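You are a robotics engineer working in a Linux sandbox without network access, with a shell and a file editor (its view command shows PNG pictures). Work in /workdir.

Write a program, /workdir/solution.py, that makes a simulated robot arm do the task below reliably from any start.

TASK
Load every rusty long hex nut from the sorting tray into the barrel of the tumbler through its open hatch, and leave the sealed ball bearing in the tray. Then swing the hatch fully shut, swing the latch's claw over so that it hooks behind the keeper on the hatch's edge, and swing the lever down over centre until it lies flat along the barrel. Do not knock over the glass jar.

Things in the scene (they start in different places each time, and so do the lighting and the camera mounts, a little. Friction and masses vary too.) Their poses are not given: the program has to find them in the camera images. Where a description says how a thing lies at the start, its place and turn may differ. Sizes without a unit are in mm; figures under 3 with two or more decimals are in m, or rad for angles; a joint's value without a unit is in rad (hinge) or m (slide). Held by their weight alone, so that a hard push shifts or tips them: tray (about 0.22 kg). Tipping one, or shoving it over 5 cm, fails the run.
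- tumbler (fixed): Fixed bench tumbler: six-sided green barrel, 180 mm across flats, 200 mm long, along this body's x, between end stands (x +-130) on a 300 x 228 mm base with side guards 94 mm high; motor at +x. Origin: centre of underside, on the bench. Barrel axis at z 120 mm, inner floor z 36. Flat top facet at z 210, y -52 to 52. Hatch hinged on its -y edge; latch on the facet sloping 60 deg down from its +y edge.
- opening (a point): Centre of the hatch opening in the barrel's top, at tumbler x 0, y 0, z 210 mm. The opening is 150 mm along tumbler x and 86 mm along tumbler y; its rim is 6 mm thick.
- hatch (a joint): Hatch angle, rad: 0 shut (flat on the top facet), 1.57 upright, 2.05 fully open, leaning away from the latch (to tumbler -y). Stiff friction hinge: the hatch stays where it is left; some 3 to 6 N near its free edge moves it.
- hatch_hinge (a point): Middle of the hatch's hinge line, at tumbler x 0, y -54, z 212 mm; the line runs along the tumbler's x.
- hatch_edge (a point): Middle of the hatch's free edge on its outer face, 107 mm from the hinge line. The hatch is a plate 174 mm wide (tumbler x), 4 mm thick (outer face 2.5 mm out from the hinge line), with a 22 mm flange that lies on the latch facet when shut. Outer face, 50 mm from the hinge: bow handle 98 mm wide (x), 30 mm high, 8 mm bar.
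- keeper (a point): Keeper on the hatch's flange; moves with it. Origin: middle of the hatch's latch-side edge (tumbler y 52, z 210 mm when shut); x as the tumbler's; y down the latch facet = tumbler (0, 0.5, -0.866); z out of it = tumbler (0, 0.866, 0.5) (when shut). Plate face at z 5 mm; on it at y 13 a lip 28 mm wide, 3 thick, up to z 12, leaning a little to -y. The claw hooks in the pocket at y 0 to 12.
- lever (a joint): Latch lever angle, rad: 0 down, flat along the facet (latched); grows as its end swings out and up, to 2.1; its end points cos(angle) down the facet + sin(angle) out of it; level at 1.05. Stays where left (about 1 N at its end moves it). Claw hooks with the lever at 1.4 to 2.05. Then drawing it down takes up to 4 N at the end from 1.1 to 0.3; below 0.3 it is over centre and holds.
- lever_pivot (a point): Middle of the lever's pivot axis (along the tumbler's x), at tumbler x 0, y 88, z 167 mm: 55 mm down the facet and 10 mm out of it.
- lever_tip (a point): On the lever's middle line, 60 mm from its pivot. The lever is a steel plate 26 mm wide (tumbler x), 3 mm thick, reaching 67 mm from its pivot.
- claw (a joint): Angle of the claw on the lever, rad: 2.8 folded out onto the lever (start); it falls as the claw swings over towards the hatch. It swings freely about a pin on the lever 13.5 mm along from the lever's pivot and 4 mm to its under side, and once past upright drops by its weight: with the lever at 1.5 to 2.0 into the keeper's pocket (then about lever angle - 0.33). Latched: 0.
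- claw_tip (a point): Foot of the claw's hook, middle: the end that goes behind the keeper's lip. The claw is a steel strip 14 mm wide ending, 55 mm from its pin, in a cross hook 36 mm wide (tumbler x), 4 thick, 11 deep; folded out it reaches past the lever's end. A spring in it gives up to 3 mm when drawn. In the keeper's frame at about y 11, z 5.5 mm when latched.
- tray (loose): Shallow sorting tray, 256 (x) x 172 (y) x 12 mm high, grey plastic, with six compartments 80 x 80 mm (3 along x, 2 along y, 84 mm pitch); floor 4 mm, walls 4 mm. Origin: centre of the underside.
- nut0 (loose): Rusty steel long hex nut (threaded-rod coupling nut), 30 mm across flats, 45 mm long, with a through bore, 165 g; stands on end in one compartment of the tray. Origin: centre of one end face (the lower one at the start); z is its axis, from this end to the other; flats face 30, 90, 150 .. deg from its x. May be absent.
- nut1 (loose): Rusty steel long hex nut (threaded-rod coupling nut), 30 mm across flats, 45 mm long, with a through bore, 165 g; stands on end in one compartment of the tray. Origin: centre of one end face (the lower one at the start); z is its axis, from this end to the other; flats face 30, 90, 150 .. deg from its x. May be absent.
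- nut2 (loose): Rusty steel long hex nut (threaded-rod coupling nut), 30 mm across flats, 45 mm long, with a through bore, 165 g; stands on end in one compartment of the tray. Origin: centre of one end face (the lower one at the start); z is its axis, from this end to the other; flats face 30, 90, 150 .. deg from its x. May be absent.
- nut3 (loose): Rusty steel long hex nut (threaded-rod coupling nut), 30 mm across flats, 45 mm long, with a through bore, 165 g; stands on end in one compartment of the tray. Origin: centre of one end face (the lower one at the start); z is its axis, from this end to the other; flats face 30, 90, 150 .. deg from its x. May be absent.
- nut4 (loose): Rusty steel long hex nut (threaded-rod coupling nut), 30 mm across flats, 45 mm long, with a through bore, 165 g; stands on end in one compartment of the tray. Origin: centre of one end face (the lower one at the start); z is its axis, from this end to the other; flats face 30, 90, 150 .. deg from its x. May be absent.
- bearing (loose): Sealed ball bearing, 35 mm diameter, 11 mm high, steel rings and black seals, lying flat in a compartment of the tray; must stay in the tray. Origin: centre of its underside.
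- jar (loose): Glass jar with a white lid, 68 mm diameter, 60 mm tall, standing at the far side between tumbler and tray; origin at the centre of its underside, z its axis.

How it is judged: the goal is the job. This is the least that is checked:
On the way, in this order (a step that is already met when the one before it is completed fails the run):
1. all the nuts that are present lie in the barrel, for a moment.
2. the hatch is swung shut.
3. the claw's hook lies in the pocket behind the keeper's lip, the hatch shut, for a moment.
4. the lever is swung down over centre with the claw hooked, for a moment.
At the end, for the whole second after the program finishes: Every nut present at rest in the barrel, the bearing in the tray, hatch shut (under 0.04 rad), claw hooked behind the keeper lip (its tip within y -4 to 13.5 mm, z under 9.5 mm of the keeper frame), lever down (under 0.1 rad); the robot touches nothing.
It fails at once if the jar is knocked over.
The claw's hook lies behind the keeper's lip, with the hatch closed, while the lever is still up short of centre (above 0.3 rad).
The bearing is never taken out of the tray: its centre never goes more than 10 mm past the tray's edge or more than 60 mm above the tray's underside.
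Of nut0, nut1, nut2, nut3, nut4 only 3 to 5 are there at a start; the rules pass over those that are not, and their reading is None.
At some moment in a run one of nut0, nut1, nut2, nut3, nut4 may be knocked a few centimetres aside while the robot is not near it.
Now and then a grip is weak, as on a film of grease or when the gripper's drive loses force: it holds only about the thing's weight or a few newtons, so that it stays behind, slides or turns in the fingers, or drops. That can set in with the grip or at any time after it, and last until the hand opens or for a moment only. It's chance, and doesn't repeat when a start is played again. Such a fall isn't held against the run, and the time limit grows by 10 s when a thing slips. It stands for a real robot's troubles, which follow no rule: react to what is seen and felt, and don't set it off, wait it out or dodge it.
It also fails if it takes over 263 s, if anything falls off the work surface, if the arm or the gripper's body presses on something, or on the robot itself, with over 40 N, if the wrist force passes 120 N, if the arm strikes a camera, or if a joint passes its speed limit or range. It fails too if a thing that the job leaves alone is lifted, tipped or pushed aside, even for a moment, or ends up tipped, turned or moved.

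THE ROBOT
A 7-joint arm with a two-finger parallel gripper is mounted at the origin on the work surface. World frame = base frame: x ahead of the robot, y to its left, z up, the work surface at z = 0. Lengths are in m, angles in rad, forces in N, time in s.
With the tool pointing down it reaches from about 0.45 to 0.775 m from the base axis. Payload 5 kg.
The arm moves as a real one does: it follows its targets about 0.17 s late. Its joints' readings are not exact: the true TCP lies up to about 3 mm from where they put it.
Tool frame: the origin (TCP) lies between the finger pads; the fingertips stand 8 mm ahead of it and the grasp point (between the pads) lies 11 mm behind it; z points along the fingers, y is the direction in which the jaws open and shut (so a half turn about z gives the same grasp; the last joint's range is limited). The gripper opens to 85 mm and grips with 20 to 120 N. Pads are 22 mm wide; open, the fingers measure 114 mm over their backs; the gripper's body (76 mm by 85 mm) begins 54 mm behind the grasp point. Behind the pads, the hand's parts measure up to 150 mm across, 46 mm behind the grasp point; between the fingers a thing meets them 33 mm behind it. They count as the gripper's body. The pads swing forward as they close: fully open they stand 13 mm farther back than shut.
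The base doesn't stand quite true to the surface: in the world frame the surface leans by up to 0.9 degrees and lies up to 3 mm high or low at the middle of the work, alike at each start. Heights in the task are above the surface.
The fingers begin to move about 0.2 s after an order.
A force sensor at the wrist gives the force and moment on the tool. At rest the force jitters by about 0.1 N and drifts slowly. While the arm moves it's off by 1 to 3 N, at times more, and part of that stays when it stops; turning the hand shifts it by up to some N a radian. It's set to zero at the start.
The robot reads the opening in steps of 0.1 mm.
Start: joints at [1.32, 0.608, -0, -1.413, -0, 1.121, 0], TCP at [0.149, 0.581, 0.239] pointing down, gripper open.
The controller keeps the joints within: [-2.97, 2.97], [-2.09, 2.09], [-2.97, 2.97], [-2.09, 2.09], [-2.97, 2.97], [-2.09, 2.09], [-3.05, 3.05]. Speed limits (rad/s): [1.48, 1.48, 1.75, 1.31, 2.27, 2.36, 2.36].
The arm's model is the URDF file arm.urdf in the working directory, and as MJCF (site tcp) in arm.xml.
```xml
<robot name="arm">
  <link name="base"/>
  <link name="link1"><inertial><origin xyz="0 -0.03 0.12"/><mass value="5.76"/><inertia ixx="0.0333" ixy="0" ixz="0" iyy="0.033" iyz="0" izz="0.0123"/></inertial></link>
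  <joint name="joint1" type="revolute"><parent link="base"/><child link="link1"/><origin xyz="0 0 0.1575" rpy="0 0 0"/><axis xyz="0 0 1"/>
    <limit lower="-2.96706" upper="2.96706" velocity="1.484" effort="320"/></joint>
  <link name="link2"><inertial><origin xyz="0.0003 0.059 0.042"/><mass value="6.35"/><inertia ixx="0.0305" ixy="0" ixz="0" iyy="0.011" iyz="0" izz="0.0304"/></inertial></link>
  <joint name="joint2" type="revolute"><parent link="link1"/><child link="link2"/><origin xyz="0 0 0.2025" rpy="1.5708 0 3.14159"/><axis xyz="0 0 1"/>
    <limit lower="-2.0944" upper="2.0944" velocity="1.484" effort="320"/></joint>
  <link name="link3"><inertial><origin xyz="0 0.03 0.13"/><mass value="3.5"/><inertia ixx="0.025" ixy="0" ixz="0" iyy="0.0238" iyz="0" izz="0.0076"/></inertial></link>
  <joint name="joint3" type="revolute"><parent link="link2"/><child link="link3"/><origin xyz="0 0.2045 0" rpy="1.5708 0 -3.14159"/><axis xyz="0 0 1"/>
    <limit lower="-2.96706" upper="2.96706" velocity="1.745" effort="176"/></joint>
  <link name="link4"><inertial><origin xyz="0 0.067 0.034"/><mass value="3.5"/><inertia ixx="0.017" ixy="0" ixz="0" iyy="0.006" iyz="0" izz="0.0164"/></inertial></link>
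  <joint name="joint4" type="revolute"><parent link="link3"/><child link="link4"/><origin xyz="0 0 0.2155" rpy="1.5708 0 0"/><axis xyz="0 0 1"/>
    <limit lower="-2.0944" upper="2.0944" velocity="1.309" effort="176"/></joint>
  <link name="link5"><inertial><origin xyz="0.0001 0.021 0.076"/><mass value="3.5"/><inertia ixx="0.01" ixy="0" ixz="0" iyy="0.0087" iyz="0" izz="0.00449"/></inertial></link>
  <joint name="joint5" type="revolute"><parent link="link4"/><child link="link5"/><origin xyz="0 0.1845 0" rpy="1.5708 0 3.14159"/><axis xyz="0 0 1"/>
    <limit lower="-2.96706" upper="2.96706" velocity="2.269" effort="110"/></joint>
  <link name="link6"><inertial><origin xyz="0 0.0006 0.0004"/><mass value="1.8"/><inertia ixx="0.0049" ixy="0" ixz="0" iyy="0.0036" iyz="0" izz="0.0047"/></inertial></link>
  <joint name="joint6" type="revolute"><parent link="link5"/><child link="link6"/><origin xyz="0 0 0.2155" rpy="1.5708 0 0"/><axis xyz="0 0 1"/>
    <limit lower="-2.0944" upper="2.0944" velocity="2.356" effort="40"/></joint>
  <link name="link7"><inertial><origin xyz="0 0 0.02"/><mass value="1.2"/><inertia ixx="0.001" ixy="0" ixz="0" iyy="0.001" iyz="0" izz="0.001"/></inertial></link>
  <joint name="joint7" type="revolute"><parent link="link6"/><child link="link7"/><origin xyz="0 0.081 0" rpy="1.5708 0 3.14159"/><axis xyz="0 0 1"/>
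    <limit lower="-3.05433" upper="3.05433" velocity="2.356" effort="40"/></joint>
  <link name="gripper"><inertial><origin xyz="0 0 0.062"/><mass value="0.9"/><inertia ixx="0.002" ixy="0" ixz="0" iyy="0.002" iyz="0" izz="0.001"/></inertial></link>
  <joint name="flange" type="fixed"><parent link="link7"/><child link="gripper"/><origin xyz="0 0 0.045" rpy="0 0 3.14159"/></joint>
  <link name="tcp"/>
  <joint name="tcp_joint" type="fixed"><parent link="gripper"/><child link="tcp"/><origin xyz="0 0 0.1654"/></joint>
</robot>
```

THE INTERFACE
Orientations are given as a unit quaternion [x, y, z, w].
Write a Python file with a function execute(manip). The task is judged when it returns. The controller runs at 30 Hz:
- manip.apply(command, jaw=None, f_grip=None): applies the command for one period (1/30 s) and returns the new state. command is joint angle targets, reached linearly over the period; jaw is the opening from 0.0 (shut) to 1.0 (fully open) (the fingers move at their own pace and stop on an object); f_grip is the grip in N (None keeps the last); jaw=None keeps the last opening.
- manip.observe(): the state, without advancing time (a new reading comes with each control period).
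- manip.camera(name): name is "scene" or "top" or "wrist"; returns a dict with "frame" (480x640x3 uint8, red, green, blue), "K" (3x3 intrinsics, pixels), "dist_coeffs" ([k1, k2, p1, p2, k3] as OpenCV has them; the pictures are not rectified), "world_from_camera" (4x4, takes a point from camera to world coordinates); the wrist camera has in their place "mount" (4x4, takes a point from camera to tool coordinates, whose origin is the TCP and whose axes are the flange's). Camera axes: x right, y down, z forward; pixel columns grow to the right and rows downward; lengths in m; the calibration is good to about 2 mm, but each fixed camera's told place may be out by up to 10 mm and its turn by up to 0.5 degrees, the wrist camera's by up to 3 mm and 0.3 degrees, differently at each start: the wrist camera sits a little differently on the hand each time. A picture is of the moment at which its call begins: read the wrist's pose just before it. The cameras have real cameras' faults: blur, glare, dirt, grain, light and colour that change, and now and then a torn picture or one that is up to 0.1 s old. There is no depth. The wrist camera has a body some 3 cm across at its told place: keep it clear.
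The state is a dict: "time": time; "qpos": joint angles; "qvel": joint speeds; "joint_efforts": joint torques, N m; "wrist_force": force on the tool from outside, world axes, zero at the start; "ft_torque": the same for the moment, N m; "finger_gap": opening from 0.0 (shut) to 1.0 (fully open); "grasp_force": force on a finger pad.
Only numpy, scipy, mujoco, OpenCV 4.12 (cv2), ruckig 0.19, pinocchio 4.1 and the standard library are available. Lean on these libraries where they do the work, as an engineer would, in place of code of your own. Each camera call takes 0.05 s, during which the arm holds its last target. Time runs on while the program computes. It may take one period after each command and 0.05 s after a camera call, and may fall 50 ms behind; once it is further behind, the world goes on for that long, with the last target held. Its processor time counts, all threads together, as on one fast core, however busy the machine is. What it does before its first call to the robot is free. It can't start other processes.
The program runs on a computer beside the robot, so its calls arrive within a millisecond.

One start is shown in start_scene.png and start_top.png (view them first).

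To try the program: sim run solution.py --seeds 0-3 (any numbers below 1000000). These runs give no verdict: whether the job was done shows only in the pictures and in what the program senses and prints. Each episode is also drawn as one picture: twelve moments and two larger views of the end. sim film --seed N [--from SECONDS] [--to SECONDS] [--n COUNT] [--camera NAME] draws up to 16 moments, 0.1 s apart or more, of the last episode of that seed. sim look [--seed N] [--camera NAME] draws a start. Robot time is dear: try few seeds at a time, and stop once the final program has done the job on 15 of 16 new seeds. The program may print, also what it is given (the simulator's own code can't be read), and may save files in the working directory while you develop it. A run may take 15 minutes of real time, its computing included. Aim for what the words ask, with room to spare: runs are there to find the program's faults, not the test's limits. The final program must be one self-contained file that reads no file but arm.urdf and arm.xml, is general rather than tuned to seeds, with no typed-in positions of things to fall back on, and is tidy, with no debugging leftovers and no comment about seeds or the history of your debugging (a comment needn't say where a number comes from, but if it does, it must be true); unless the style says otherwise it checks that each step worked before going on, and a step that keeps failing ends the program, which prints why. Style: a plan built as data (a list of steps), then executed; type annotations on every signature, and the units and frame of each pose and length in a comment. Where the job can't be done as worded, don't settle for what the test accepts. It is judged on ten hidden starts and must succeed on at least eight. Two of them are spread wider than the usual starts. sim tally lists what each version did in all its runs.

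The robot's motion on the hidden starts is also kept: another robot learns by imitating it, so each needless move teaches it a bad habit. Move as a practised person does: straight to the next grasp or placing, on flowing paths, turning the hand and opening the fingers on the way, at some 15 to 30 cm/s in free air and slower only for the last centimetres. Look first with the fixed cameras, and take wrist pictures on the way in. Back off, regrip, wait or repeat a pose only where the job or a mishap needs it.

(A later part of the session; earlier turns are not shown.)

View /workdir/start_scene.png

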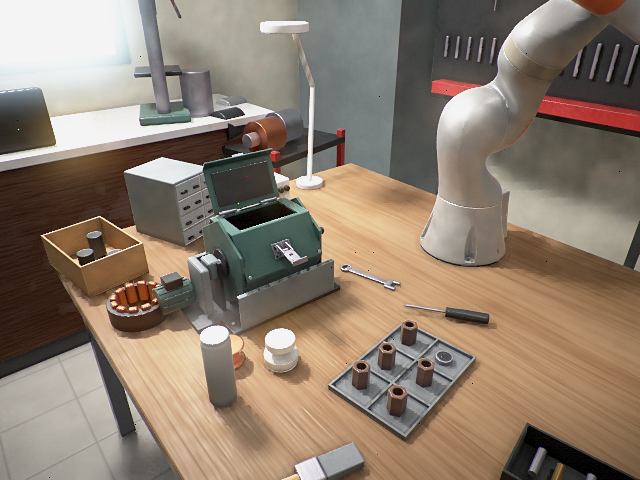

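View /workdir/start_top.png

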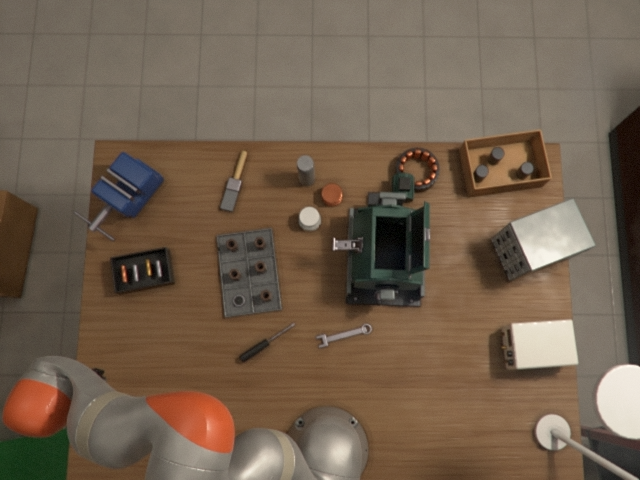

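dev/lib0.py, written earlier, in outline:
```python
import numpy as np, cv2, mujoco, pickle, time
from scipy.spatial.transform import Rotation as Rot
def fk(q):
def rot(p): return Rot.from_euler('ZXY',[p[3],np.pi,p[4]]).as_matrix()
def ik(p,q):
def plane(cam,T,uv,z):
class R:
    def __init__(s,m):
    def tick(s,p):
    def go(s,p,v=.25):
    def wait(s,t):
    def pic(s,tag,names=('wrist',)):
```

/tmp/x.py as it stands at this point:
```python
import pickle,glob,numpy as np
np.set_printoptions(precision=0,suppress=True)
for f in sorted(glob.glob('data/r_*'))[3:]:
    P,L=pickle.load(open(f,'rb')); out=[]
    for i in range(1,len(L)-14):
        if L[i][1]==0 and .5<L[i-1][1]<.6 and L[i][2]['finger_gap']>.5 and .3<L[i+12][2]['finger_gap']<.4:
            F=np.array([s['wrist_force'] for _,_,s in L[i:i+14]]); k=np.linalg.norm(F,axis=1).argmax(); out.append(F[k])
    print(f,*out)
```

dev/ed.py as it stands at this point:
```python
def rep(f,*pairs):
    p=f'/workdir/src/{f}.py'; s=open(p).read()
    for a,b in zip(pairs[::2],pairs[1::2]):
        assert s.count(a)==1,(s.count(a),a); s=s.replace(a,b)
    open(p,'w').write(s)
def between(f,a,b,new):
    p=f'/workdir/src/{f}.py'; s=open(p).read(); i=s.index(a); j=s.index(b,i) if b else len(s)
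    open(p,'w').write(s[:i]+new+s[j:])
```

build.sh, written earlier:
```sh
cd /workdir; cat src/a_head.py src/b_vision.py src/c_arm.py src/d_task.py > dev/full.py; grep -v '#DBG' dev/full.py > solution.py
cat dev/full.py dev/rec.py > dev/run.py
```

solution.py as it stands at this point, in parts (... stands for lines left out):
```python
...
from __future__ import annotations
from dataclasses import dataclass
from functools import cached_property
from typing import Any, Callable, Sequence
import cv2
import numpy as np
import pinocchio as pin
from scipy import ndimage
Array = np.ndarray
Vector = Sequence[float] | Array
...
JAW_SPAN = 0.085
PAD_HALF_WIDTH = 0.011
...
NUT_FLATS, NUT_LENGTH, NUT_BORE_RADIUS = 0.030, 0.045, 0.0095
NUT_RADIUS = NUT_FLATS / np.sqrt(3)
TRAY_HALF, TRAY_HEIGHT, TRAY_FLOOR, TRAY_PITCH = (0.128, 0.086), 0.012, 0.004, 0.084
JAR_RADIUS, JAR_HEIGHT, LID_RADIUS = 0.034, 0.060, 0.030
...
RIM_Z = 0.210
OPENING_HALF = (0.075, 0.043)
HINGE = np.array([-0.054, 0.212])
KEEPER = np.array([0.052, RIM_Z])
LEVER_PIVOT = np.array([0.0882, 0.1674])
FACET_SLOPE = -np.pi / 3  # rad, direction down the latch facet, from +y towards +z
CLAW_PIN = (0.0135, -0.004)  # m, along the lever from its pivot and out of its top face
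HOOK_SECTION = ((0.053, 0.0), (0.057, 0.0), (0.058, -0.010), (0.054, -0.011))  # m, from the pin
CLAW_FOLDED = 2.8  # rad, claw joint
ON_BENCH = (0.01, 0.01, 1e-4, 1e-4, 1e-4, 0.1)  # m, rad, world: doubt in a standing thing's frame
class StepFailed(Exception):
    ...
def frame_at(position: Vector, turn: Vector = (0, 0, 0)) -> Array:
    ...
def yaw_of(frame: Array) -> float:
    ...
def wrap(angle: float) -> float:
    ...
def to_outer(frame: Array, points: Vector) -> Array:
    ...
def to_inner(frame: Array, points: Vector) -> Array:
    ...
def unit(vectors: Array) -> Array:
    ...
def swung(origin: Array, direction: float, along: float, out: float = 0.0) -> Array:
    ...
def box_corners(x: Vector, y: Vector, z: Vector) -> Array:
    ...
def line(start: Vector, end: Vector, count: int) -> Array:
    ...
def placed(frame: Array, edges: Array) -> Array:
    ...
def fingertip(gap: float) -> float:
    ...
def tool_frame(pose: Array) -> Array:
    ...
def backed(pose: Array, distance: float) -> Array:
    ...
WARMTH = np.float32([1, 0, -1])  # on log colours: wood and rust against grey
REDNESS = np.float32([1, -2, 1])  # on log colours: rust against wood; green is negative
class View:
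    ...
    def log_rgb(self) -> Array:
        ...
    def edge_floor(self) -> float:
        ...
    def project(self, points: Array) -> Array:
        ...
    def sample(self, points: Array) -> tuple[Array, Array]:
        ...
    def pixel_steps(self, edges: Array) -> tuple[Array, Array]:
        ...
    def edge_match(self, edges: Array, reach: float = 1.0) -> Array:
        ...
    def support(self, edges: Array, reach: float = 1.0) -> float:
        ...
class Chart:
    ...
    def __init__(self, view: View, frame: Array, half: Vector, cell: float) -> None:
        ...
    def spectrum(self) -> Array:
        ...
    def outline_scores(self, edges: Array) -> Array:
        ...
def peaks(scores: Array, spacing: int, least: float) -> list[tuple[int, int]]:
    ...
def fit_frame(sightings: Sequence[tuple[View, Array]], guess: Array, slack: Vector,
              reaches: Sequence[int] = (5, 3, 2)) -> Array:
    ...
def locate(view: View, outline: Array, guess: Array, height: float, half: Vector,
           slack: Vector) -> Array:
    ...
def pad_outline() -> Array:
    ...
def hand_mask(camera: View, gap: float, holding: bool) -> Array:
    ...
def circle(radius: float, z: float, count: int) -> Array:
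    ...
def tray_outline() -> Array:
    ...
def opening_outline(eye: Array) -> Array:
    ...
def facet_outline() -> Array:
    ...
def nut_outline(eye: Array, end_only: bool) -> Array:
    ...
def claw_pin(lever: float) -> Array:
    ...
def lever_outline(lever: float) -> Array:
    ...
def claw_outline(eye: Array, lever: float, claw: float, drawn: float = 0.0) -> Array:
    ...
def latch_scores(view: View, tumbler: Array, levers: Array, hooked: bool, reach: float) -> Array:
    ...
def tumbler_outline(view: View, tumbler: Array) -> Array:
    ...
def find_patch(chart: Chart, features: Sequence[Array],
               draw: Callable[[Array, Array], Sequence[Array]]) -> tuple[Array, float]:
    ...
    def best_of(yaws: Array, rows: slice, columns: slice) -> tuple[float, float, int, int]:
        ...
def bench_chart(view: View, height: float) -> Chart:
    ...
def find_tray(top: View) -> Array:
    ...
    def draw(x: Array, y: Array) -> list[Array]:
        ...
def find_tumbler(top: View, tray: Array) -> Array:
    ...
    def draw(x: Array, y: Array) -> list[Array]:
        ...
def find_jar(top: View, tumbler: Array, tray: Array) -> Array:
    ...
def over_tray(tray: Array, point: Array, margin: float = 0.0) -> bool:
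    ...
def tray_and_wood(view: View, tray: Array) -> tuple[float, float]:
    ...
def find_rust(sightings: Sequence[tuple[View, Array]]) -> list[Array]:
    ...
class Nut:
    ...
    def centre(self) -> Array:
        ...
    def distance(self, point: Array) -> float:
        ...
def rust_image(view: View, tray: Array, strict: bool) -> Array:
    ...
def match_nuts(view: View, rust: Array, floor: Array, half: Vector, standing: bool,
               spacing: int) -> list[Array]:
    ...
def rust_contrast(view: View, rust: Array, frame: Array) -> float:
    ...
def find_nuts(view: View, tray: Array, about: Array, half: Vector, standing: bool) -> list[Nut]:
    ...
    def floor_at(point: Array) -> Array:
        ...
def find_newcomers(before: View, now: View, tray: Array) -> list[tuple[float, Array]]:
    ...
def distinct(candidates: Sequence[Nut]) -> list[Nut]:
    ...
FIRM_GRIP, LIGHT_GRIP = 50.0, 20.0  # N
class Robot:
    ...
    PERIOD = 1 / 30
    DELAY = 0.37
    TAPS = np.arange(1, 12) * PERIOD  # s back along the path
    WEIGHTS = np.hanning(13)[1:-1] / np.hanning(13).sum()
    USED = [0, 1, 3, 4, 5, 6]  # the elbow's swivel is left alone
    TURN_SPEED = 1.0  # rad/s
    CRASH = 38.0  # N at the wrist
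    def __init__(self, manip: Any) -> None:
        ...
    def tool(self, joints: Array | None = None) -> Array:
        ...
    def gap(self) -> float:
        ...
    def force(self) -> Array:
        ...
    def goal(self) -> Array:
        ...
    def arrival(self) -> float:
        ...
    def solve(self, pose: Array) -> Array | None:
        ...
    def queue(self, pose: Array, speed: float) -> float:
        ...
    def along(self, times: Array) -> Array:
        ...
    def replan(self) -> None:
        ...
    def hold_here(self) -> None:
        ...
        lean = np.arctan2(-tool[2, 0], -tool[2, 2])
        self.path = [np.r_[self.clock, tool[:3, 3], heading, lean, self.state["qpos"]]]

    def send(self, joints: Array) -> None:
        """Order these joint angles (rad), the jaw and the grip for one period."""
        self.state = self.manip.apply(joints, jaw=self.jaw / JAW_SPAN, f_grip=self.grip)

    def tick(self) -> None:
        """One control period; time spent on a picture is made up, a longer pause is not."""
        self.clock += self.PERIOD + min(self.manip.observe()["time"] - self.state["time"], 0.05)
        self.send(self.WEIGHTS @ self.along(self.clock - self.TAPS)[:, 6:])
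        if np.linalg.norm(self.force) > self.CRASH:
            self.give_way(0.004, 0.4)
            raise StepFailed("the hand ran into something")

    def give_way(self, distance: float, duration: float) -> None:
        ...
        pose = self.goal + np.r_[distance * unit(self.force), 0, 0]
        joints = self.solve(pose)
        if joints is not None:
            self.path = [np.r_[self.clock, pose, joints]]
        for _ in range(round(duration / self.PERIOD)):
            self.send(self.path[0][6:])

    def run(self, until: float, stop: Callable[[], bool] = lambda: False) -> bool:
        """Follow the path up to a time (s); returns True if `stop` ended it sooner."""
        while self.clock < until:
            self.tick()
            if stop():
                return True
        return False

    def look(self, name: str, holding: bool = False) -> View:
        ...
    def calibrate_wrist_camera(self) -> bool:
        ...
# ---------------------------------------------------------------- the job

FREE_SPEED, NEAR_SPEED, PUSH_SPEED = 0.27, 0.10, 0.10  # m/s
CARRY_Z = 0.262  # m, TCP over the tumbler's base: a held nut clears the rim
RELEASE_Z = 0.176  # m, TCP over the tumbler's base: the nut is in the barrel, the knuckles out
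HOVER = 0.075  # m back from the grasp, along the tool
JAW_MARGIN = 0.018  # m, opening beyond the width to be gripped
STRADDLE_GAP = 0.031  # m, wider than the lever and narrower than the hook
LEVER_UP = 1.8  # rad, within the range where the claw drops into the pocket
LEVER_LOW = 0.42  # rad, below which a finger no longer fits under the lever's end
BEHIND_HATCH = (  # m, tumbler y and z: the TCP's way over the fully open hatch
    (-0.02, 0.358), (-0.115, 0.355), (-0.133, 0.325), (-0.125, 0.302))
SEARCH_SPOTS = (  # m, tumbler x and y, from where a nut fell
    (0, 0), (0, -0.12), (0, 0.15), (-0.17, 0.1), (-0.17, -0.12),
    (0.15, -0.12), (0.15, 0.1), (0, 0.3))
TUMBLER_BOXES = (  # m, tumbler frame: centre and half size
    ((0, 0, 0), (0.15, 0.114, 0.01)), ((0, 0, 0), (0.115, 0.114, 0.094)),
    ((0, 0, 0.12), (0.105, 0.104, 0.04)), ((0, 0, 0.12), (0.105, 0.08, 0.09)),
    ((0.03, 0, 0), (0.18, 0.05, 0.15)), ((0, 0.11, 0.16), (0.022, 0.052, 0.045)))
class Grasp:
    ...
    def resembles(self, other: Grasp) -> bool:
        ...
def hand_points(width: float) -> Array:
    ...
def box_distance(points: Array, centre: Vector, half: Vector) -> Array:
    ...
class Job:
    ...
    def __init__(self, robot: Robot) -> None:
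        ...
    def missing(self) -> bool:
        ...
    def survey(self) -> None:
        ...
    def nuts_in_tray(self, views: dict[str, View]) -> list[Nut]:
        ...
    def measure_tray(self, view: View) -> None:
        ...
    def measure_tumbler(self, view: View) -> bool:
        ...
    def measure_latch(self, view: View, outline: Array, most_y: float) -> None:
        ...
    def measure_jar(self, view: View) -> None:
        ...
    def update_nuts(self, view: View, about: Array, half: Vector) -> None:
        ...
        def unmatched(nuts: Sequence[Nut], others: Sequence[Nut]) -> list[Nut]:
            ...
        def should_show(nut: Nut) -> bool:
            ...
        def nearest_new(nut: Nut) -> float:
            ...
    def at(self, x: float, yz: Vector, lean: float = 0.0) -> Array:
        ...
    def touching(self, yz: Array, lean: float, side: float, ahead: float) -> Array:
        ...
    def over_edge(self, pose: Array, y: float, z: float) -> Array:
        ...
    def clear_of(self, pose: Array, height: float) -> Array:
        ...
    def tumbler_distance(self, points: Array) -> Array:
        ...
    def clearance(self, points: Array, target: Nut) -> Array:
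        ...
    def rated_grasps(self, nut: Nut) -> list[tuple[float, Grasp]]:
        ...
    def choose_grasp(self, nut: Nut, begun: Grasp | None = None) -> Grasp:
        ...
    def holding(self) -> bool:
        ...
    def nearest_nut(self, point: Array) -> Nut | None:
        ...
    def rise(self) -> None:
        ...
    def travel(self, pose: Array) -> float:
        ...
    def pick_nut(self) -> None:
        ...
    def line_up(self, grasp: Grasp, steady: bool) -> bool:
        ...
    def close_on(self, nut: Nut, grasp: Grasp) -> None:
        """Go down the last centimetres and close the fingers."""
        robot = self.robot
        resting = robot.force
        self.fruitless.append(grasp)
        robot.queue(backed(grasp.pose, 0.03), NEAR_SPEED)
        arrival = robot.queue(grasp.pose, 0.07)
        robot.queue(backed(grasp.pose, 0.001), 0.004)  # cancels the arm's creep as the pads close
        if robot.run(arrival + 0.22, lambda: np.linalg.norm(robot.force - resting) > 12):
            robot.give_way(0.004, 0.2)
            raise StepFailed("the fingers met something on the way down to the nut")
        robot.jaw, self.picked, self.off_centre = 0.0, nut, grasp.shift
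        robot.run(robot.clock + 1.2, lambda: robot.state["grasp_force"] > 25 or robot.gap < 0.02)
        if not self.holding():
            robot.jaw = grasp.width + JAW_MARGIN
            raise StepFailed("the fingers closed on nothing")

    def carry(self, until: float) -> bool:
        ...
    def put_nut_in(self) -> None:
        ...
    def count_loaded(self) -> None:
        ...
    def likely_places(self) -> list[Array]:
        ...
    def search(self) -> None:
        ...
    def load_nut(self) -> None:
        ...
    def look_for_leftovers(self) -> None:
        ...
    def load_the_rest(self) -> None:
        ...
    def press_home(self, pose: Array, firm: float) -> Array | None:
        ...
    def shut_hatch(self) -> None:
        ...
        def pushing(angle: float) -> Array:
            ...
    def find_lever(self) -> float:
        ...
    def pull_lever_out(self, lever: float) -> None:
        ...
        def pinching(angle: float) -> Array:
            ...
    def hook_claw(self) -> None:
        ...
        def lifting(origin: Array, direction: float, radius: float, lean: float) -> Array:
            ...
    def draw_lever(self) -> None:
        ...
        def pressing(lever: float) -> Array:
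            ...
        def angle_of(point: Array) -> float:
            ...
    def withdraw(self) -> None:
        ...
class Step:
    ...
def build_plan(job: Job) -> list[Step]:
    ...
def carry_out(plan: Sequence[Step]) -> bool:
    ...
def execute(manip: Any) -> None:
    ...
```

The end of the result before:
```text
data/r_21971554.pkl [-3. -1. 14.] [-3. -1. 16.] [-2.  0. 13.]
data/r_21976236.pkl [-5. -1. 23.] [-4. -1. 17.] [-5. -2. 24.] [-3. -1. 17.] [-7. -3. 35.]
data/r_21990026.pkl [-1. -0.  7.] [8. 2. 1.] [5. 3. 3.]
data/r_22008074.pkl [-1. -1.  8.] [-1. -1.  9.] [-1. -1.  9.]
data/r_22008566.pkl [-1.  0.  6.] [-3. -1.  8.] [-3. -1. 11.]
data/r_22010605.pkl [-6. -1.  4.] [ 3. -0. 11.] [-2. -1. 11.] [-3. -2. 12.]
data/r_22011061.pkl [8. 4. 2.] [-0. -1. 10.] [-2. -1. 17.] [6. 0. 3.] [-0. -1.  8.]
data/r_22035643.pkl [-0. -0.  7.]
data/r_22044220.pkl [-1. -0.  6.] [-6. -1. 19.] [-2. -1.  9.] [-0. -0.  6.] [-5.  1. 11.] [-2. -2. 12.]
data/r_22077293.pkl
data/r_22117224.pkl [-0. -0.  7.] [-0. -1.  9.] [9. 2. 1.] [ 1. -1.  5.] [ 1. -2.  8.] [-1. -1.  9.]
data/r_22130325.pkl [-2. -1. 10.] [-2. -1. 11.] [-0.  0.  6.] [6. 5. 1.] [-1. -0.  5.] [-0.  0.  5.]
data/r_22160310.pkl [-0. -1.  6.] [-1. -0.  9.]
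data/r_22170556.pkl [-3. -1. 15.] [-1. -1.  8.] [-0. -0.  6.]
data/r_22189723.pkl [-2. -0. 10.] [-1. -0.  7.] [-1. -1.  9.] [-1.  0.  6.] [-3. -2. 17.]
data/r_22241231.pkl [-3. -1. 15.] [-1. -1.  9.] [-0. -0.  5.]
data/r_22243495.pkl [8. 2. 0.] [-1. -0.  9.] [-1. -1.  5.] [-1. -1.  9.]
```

```bash
cd /workdir && cat > /tmp/x.py <<'E'
import sys;sys.path.insert(0,'dev')
from lib0 import *
import pickle,glob,numpy as np
np.set_printoptions(precision=1,suppress=True,linewidth=200)
for f in ('r_22044220','r_22189723','r_22241231','r_22011061'):
    P,L=pickle.load(open(f'data/{f}.pkl','rb'))
    for i in range(1,len(L)-14):
        if L[i][1]==0 and .5<L[i-1][1]<.6 and L[i][2]['finger_gap']>.5 and .3<L[i+12][2]['finger_gap']<.4:
            S=[s for _,_,s in L[i+3:i+16]]; F=np.array([s['wrist_force'][2] for s in S])
            if F.max()>12:
                print(f,'z',np.array([fk(s['qpos'])[2,3]*1000 for s in S]),'\n F',F,'\n gap',np.array([s['finger_gap']*85 for s in S]),'\n g',np.array([s['grasp_force'] for s in S]))
E
python /tmp/x.py
```

```text
r_22044220 z [26.4 25.7 25.2 24.9 24.7 24.6 24.5 24.7 24.7 24.7 24.7 24.8 25. ] 
 F [-1.2 -0.7 -0.5 -0.6 -0.6 -0.5 19.5  9.8  9.8  9.6  7.5  1.1 -2.3] 
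 gap [48.  48.  48.  44.4 39.7 34.8 30.  29.5 29.5 29.5 29.5 29.5 29.5] 
 g [ 0.   0.   0.   0.   0.   0.  26.7 48.5 48.6 48.6 48.7 49.2 49.4]
r_22189723 z [30.2 29.4 28.9 28.6 28.4 28.3 28.2 28.4 28.4 28.4 28.4 28.4 28.5] 
 F [ 0.3 -0.6 -0.2 -0.5 -0.4 -0.   6.  17.2 15.  15.1 14.4 11.7  1.1] 
 gap [48.  48.  48.  44.4 39.7 34.8 29.9 29.1 29.1 29.1 29.1 29.1 29.1] 
 g [ 0.   0.   0.   0.   0.   0.   7.3 48.  48.1 48.1 48.1 48.4 49.1]
r_22241231 z [30.7 29.9 29.4 29.  28.8 28.7 28.7 28.8 28.8 28.8 28.8 28.8 28.9] 
 F [-0.2 -0.4 -0.7 -0.3 -0.2 -0.   3.5 15.2 14.1 14.3 13.7 10.5  0.7] 
 gap [48.  48.  48.  44.4 39.7 34.8 29.8 29.1 29.1 29.1 29.1 29.1 29. ] 
 g [ 0.   0.   0.   0.   0.   0.   3.2 48.1 48.3 48.3 48.3 48.4 49.2]
r_22011061 z [33.  32.1 31.5 31.1 30.8 30.7 30.6 30.8 30.8 30.8 30.8 30.8 30.9] 
 F [-0.5 -0.8 -0.3 -0.7 -0.2  0.1  2.1 16.6 15.4 15.7 15.2 12.   1.5] 
 gap [48.  48.  48.  44.4 39.7 34.8 29.8 29.  29.  29.  29.  29.  29. ] 
 g [ 0.   0.   0.   0.   0.   0.   1.6 48.  48.3 48.3 48.3 48.3 49.1]
```

```bash
cd /workdir && cat > dev/ends.py <<'E'
import sys,cv2,numpy as np
ims=[]
for f in sys.argv[2:]:
    im=cv2.imread(f); end=im[675:]; sc=cv2.resize(im[450:675,900:1200],(600,450))
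    row=np.hstack([sc,end]); cv2.putText(row,f.split('_')[-1][:-4],(10,440),0,1.2,(0,255,255),3); ims.append(row)
cv2.imwrite(sys.argv[1],np.vstack(ims))
E
python dev/ends.py /tmp/a.png pics/film_41_10[123].png
```

View /tmp/a.png

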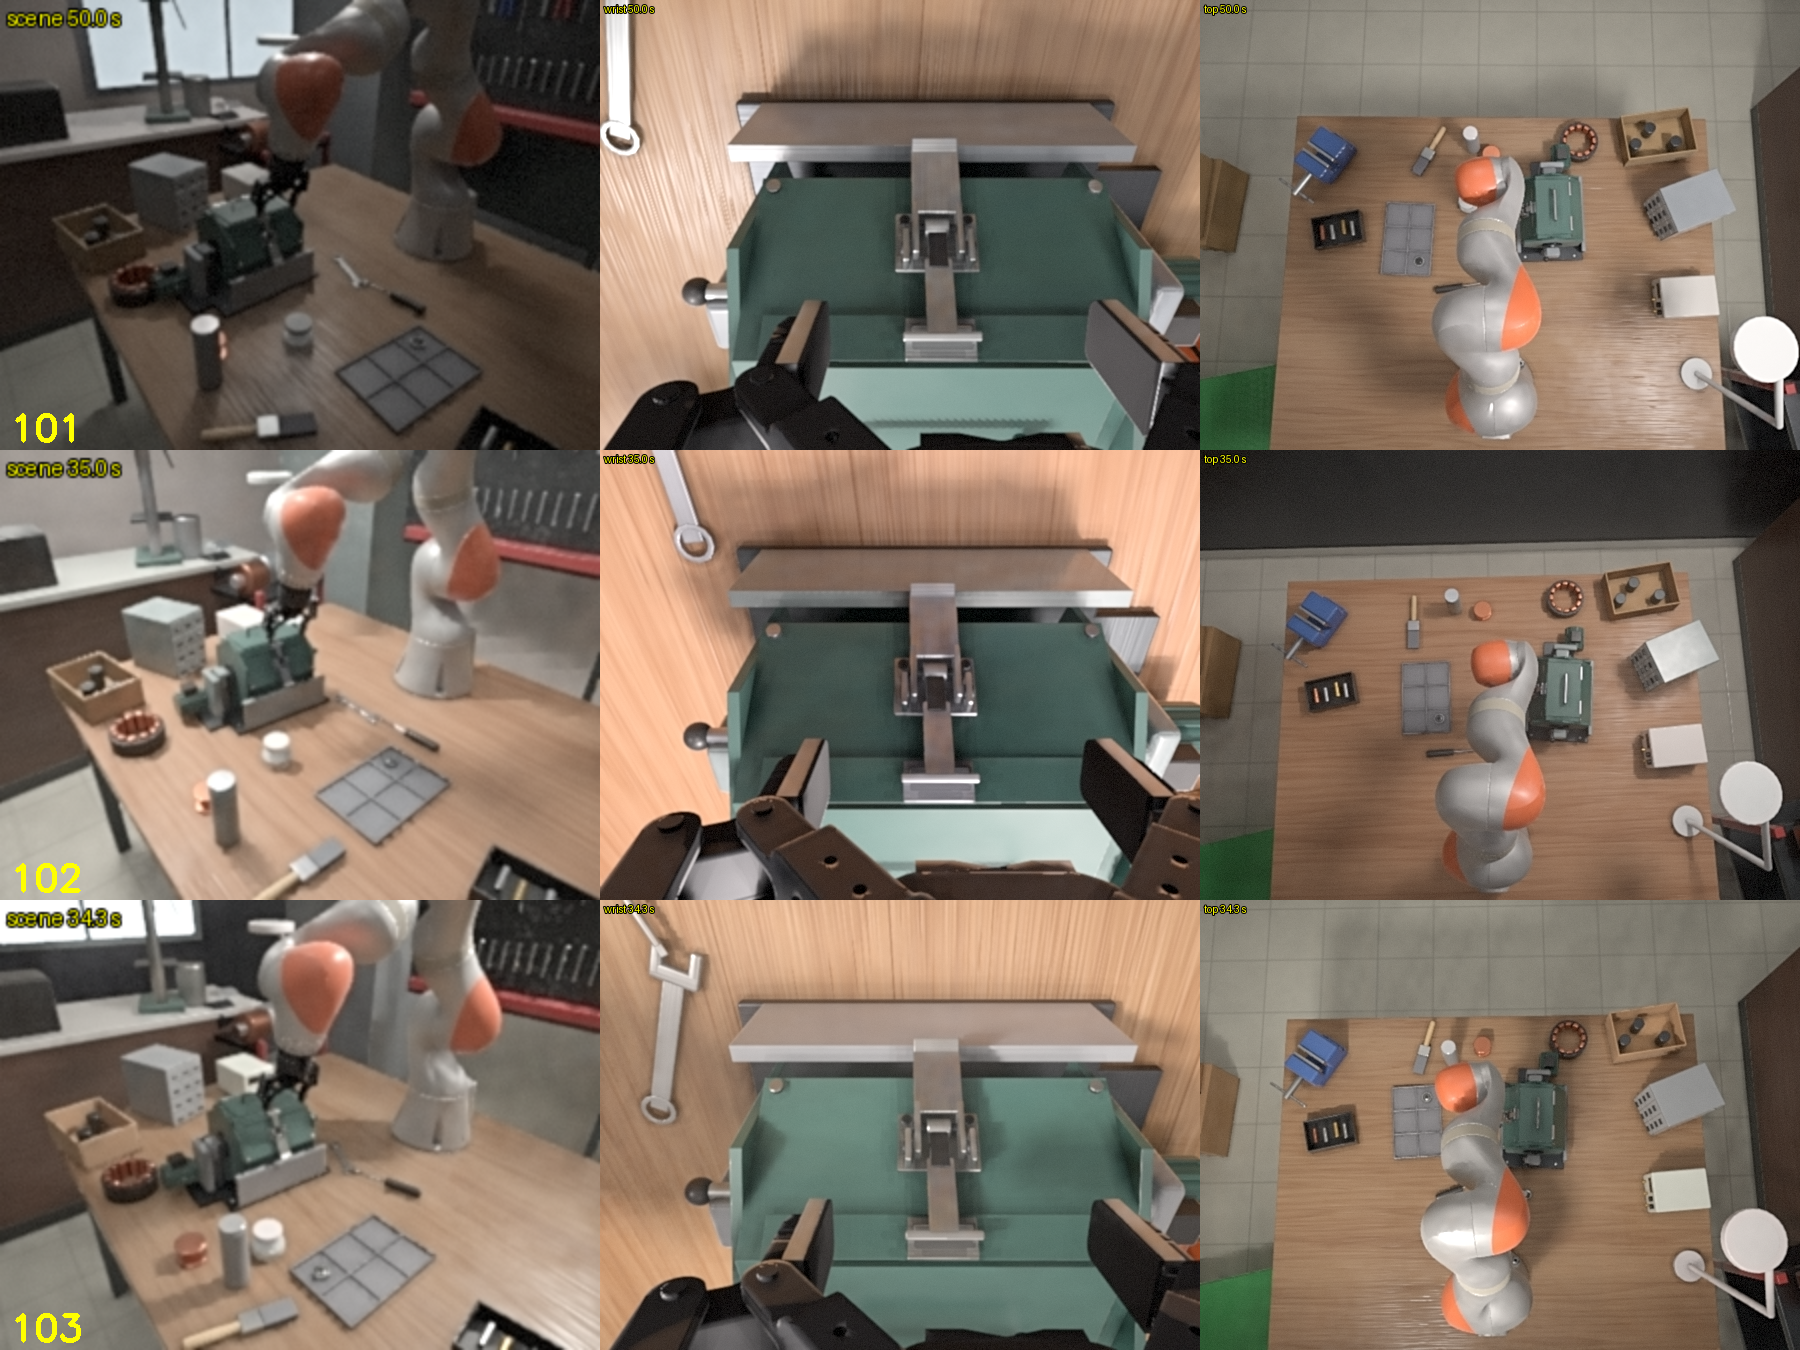

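```bash
cd /workdir && python - <<'E'
import sys; sys.path.insert(0,'dev')
from ed import *
rep('c_arm','''    def tick(self) -> None:''','''    def tick(self, limit: float) -> None:''',
'''        if np.linalg.norm(self.force) > self.CRASH:''','''        if np.linalg.norm(self.force) > limit:''',
'''    def run(self, until: float, stop: Callable[[], bool] = lambda: False) -> bool:
        """Follow the path up to a time (s); returns True if `stop` ended it sooner."""
        while self.clock < until:
            self.tick()''','''    def run(self, until: float, stop: Callable[[], bool] = lambda: False,
            limit: float = CRASH) -> bool:
        """Follow the path up to a time (s); returns True if `stop` ended it sooner.

        A force on the tool above `limit` (N) fails the step.
        """
        while self.clock < until:
            self.tick(limit)''')
rep('d_task','''        robot.queue(backed(grasp.pose, 0.001), 0.004)  # cancels the arm's creep as the pads close
''','''        robot.queue(backed(grasp.pose, 0.002), 0.007)  # the pads swing forward as they clamp
''','''        robot.run(robot.clock + 1.2, lambda: robot.state["grasp_force"] > 25 or robot.gap < 0.02)
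''','''        robot.run(robot.clock + 1.2, lambda: robot.state["grasp_force"] > 25 or robot.gap < 0.02,
                  CLAMP_JOLT)
''','''STRADDLE_GAP = ''','''CLAMP_JOLT = 55.0  # N at the wrist, allowed while the pads clamp a nut
STRADDLE_GAP = ''')
E
sh dev/build.sh; sim run solution.py --seeds 200-203 2>&1 | cut -c1-220; python dev/ends.py /tmp/a.png $(ls -t pics/film_*_20[0-3].png | head -4 | sort)
```

View /tmp/a.png

```text
seed 200: ran (34.47 s, 0.08 s of it while the program computed)
  peaks (forces smoothed over 0.04 s; joint_speed as a share of its limit): {'wrist_N': 18.48, 'joint_speed': 0.47}
  printed:
    Done: 3 nuts loaded, hatch shut, latch fastened.
seed 201: ran (34.8 s, 0.17 s of it while the program computed)
  peaks (forces smoothed over 0.04 s; joint_speed as a share of its limit): {'wrist_N': 22.98, 'joint_speed': 0.48}
  printed:
    Done: 3 nuts loaded, hatch shut, latch fastened.
seed 202: ran (44.93 s, 0.11 s of it while the program computed)
  peaks (forces smoothed over 0.04 s; joint_speed as a share of its limit): {'wrist_N': 21.77, 'joint_speed': 0.58}
  printed:
    Done: 4 nuts loaded, hatch shut, latch fastened.
seed 203: ran (46.8 s, 0.07 s of it while the program computed)
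  peaks (forces smoothed over 0.04 s; joint_speed as a share of its limit): {'wrist_N': 21.76, 'joint_speed': 0.46}
  printed:
    Done: 5 nuts loaded, hatch shut, latch fastened.
seed 200 drawn, picture: /workdir/pics/film_45_200.png
seed 201 drawn, picture: /workdir/pics/film_45_201.png
seed 202 drawn, picture: /workdir/pics/film_45_202.png
seed 203 drawn, picture: /workdir/pics/film_45_203.png
4 run
```

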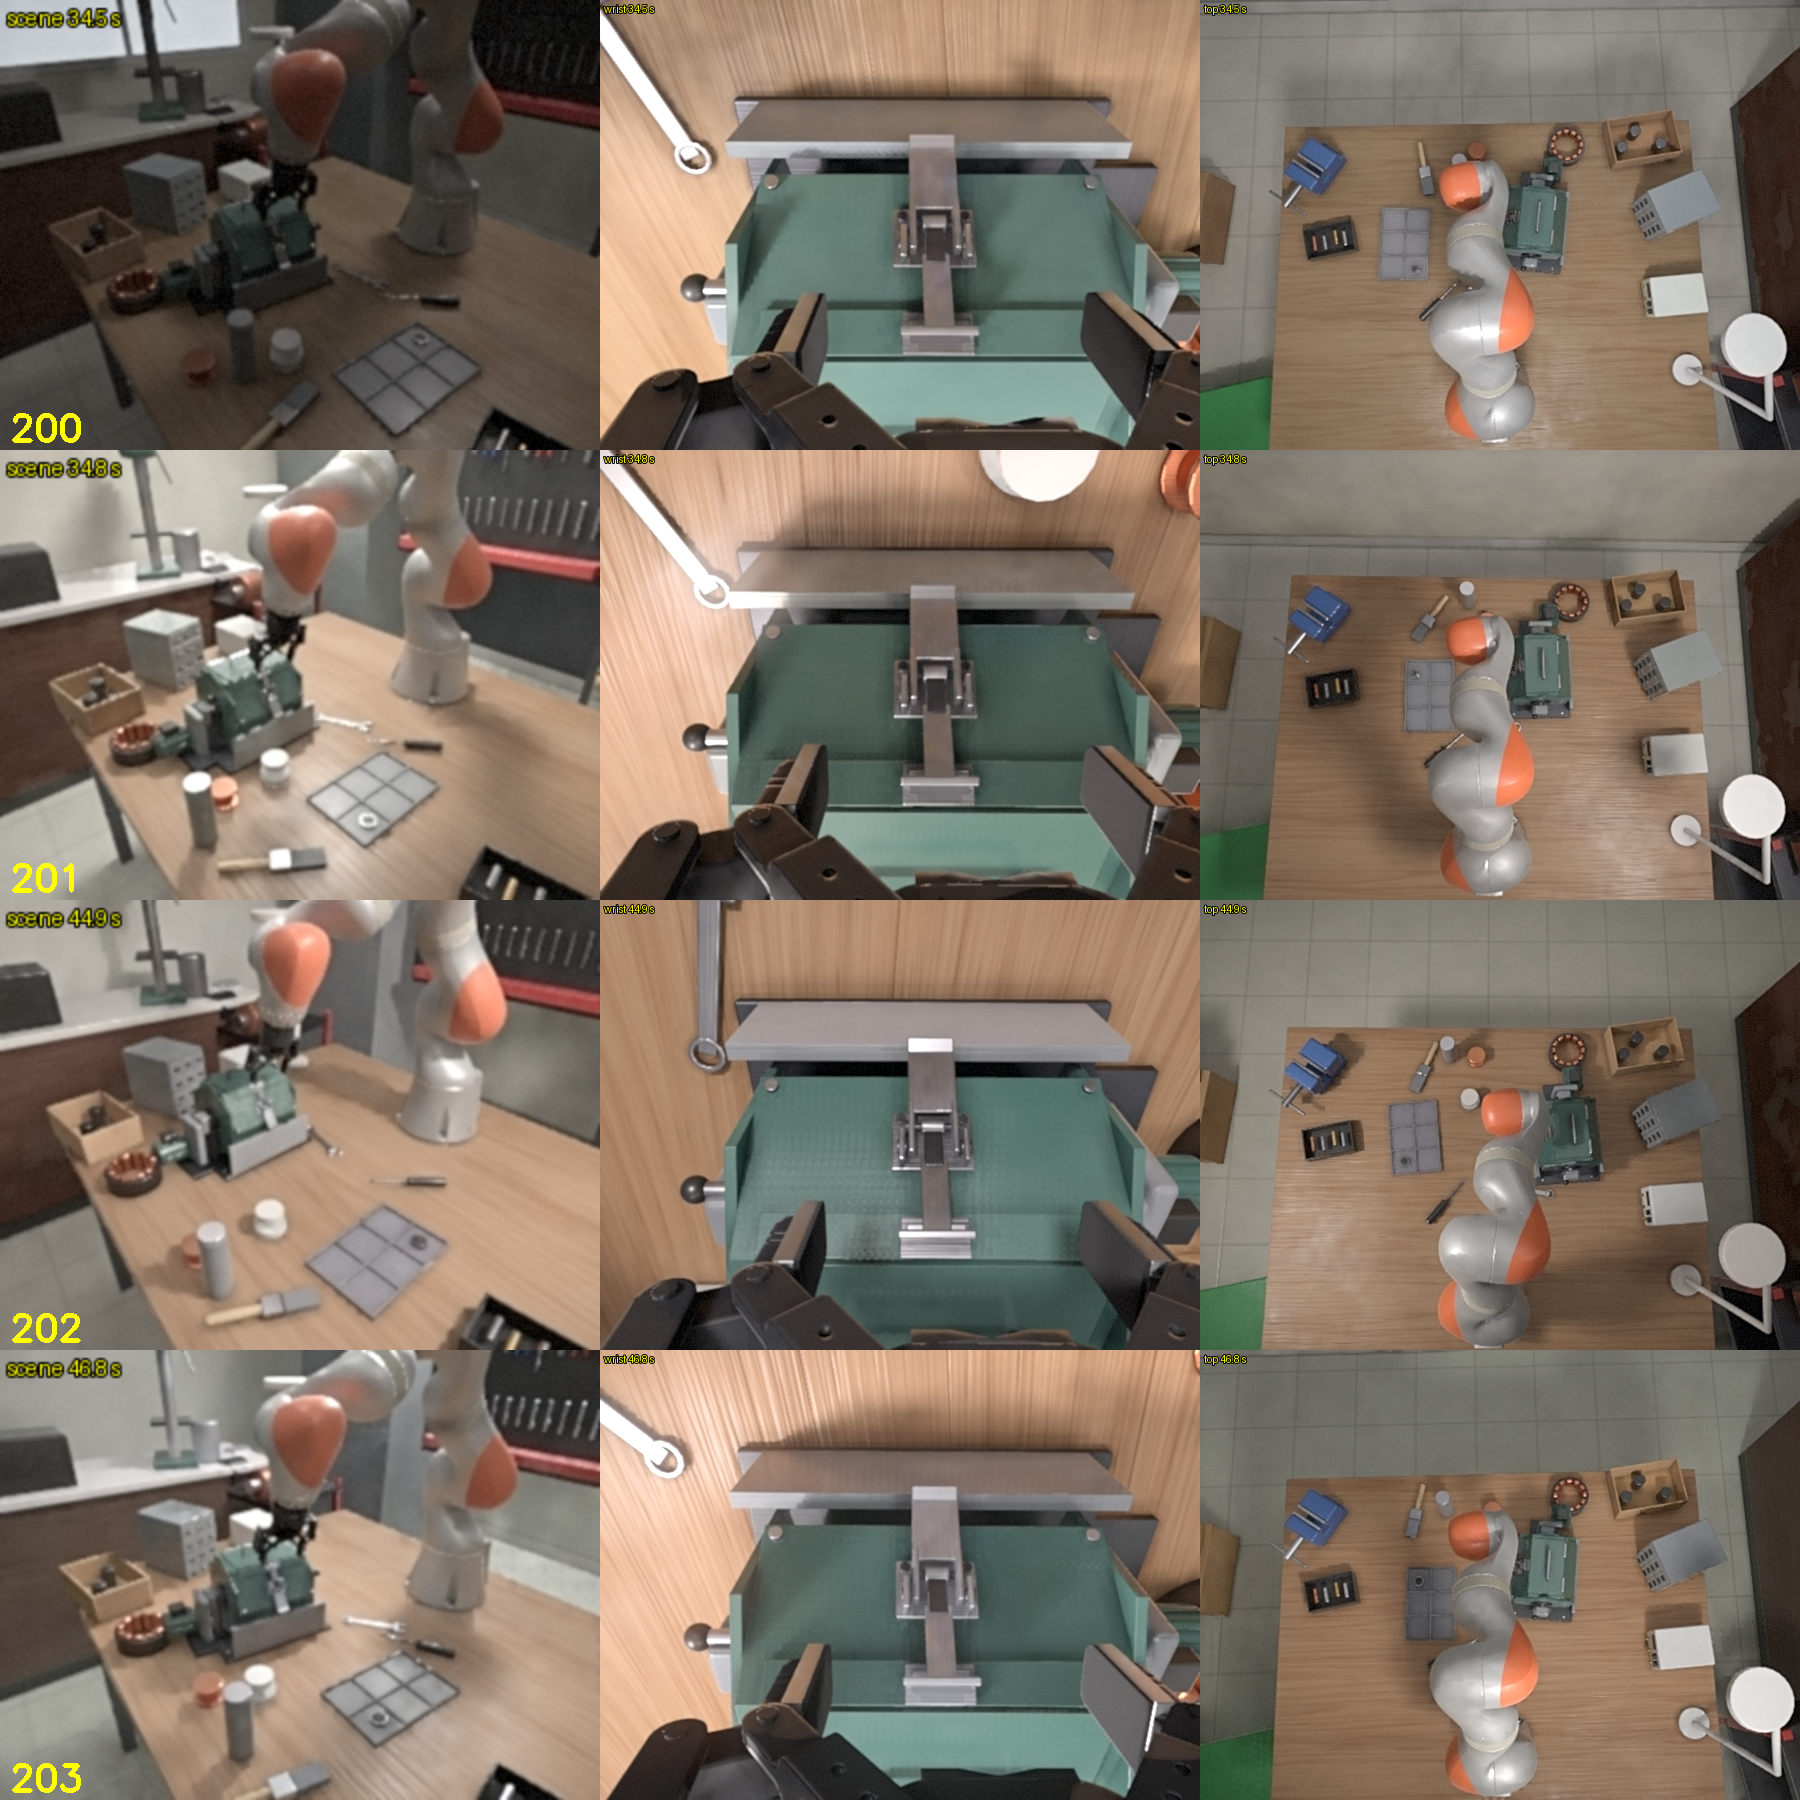

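```bash
cd /workdir && sim run solution.py --seeds 204-207 2>&1 | cut -c1-220; python dev/ends.py /tmp/a.png $(ls -t pics/film_*_20[4-7].png | head -4 | sort)
```

View /tmp/a.png

```text
seed 204: ran (41.13 s, 0.08 s of it while the program computed)
  peaks (forces smoothed over 0.04 s; joint_speed as a share of its limit): {'wrist_N': 22.67, 'joint_speed': 0.48}
  printed:
    Done: 4 nuts loaded, hatch shut, latch fastened.
seed 205: ran (49.73 s)
  peaks (forces smoothed over 0.04 s; joint_speed as a share of its limit): {'wrist_N': 17.49, 'joint_speed': 0.45}
  printed:
    Done: 5 nuts loaded, hatch shut, latch fastened.
seed 206: ran (41.6 s, 0.22 s of it while the program computed)
  peaks (forces smoothed over 0.04 s; joint_speed as a share of its limit): {'wrist_N': 18.47, 'joint_speed': 0.46}
  printed:
    Done: 4 nuts loaded, hatch shut, latch fastened.
seed 207: ran (41.55 s, 0.1 s of it while the program computed)
  peaks (forces smoothed over 0.04 s; joint_speed as a share of its limit): {'wrist_N': 28.63, 'joint_speed': 0.56}
  printed:
    Done: 4 nuts loaded, hatch shut, latch fastened.
seed 204 drawn, picture: /workdir/pics/film_49_204.png
seed 205 drawn, picture: /workdir/pics/film_49_205.png
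seed 206 drawn, picture: /workdir/pics/film_49_206.png
seed 207 drawn, picture: /workdir/pics/film_49_207.png
4 run
```

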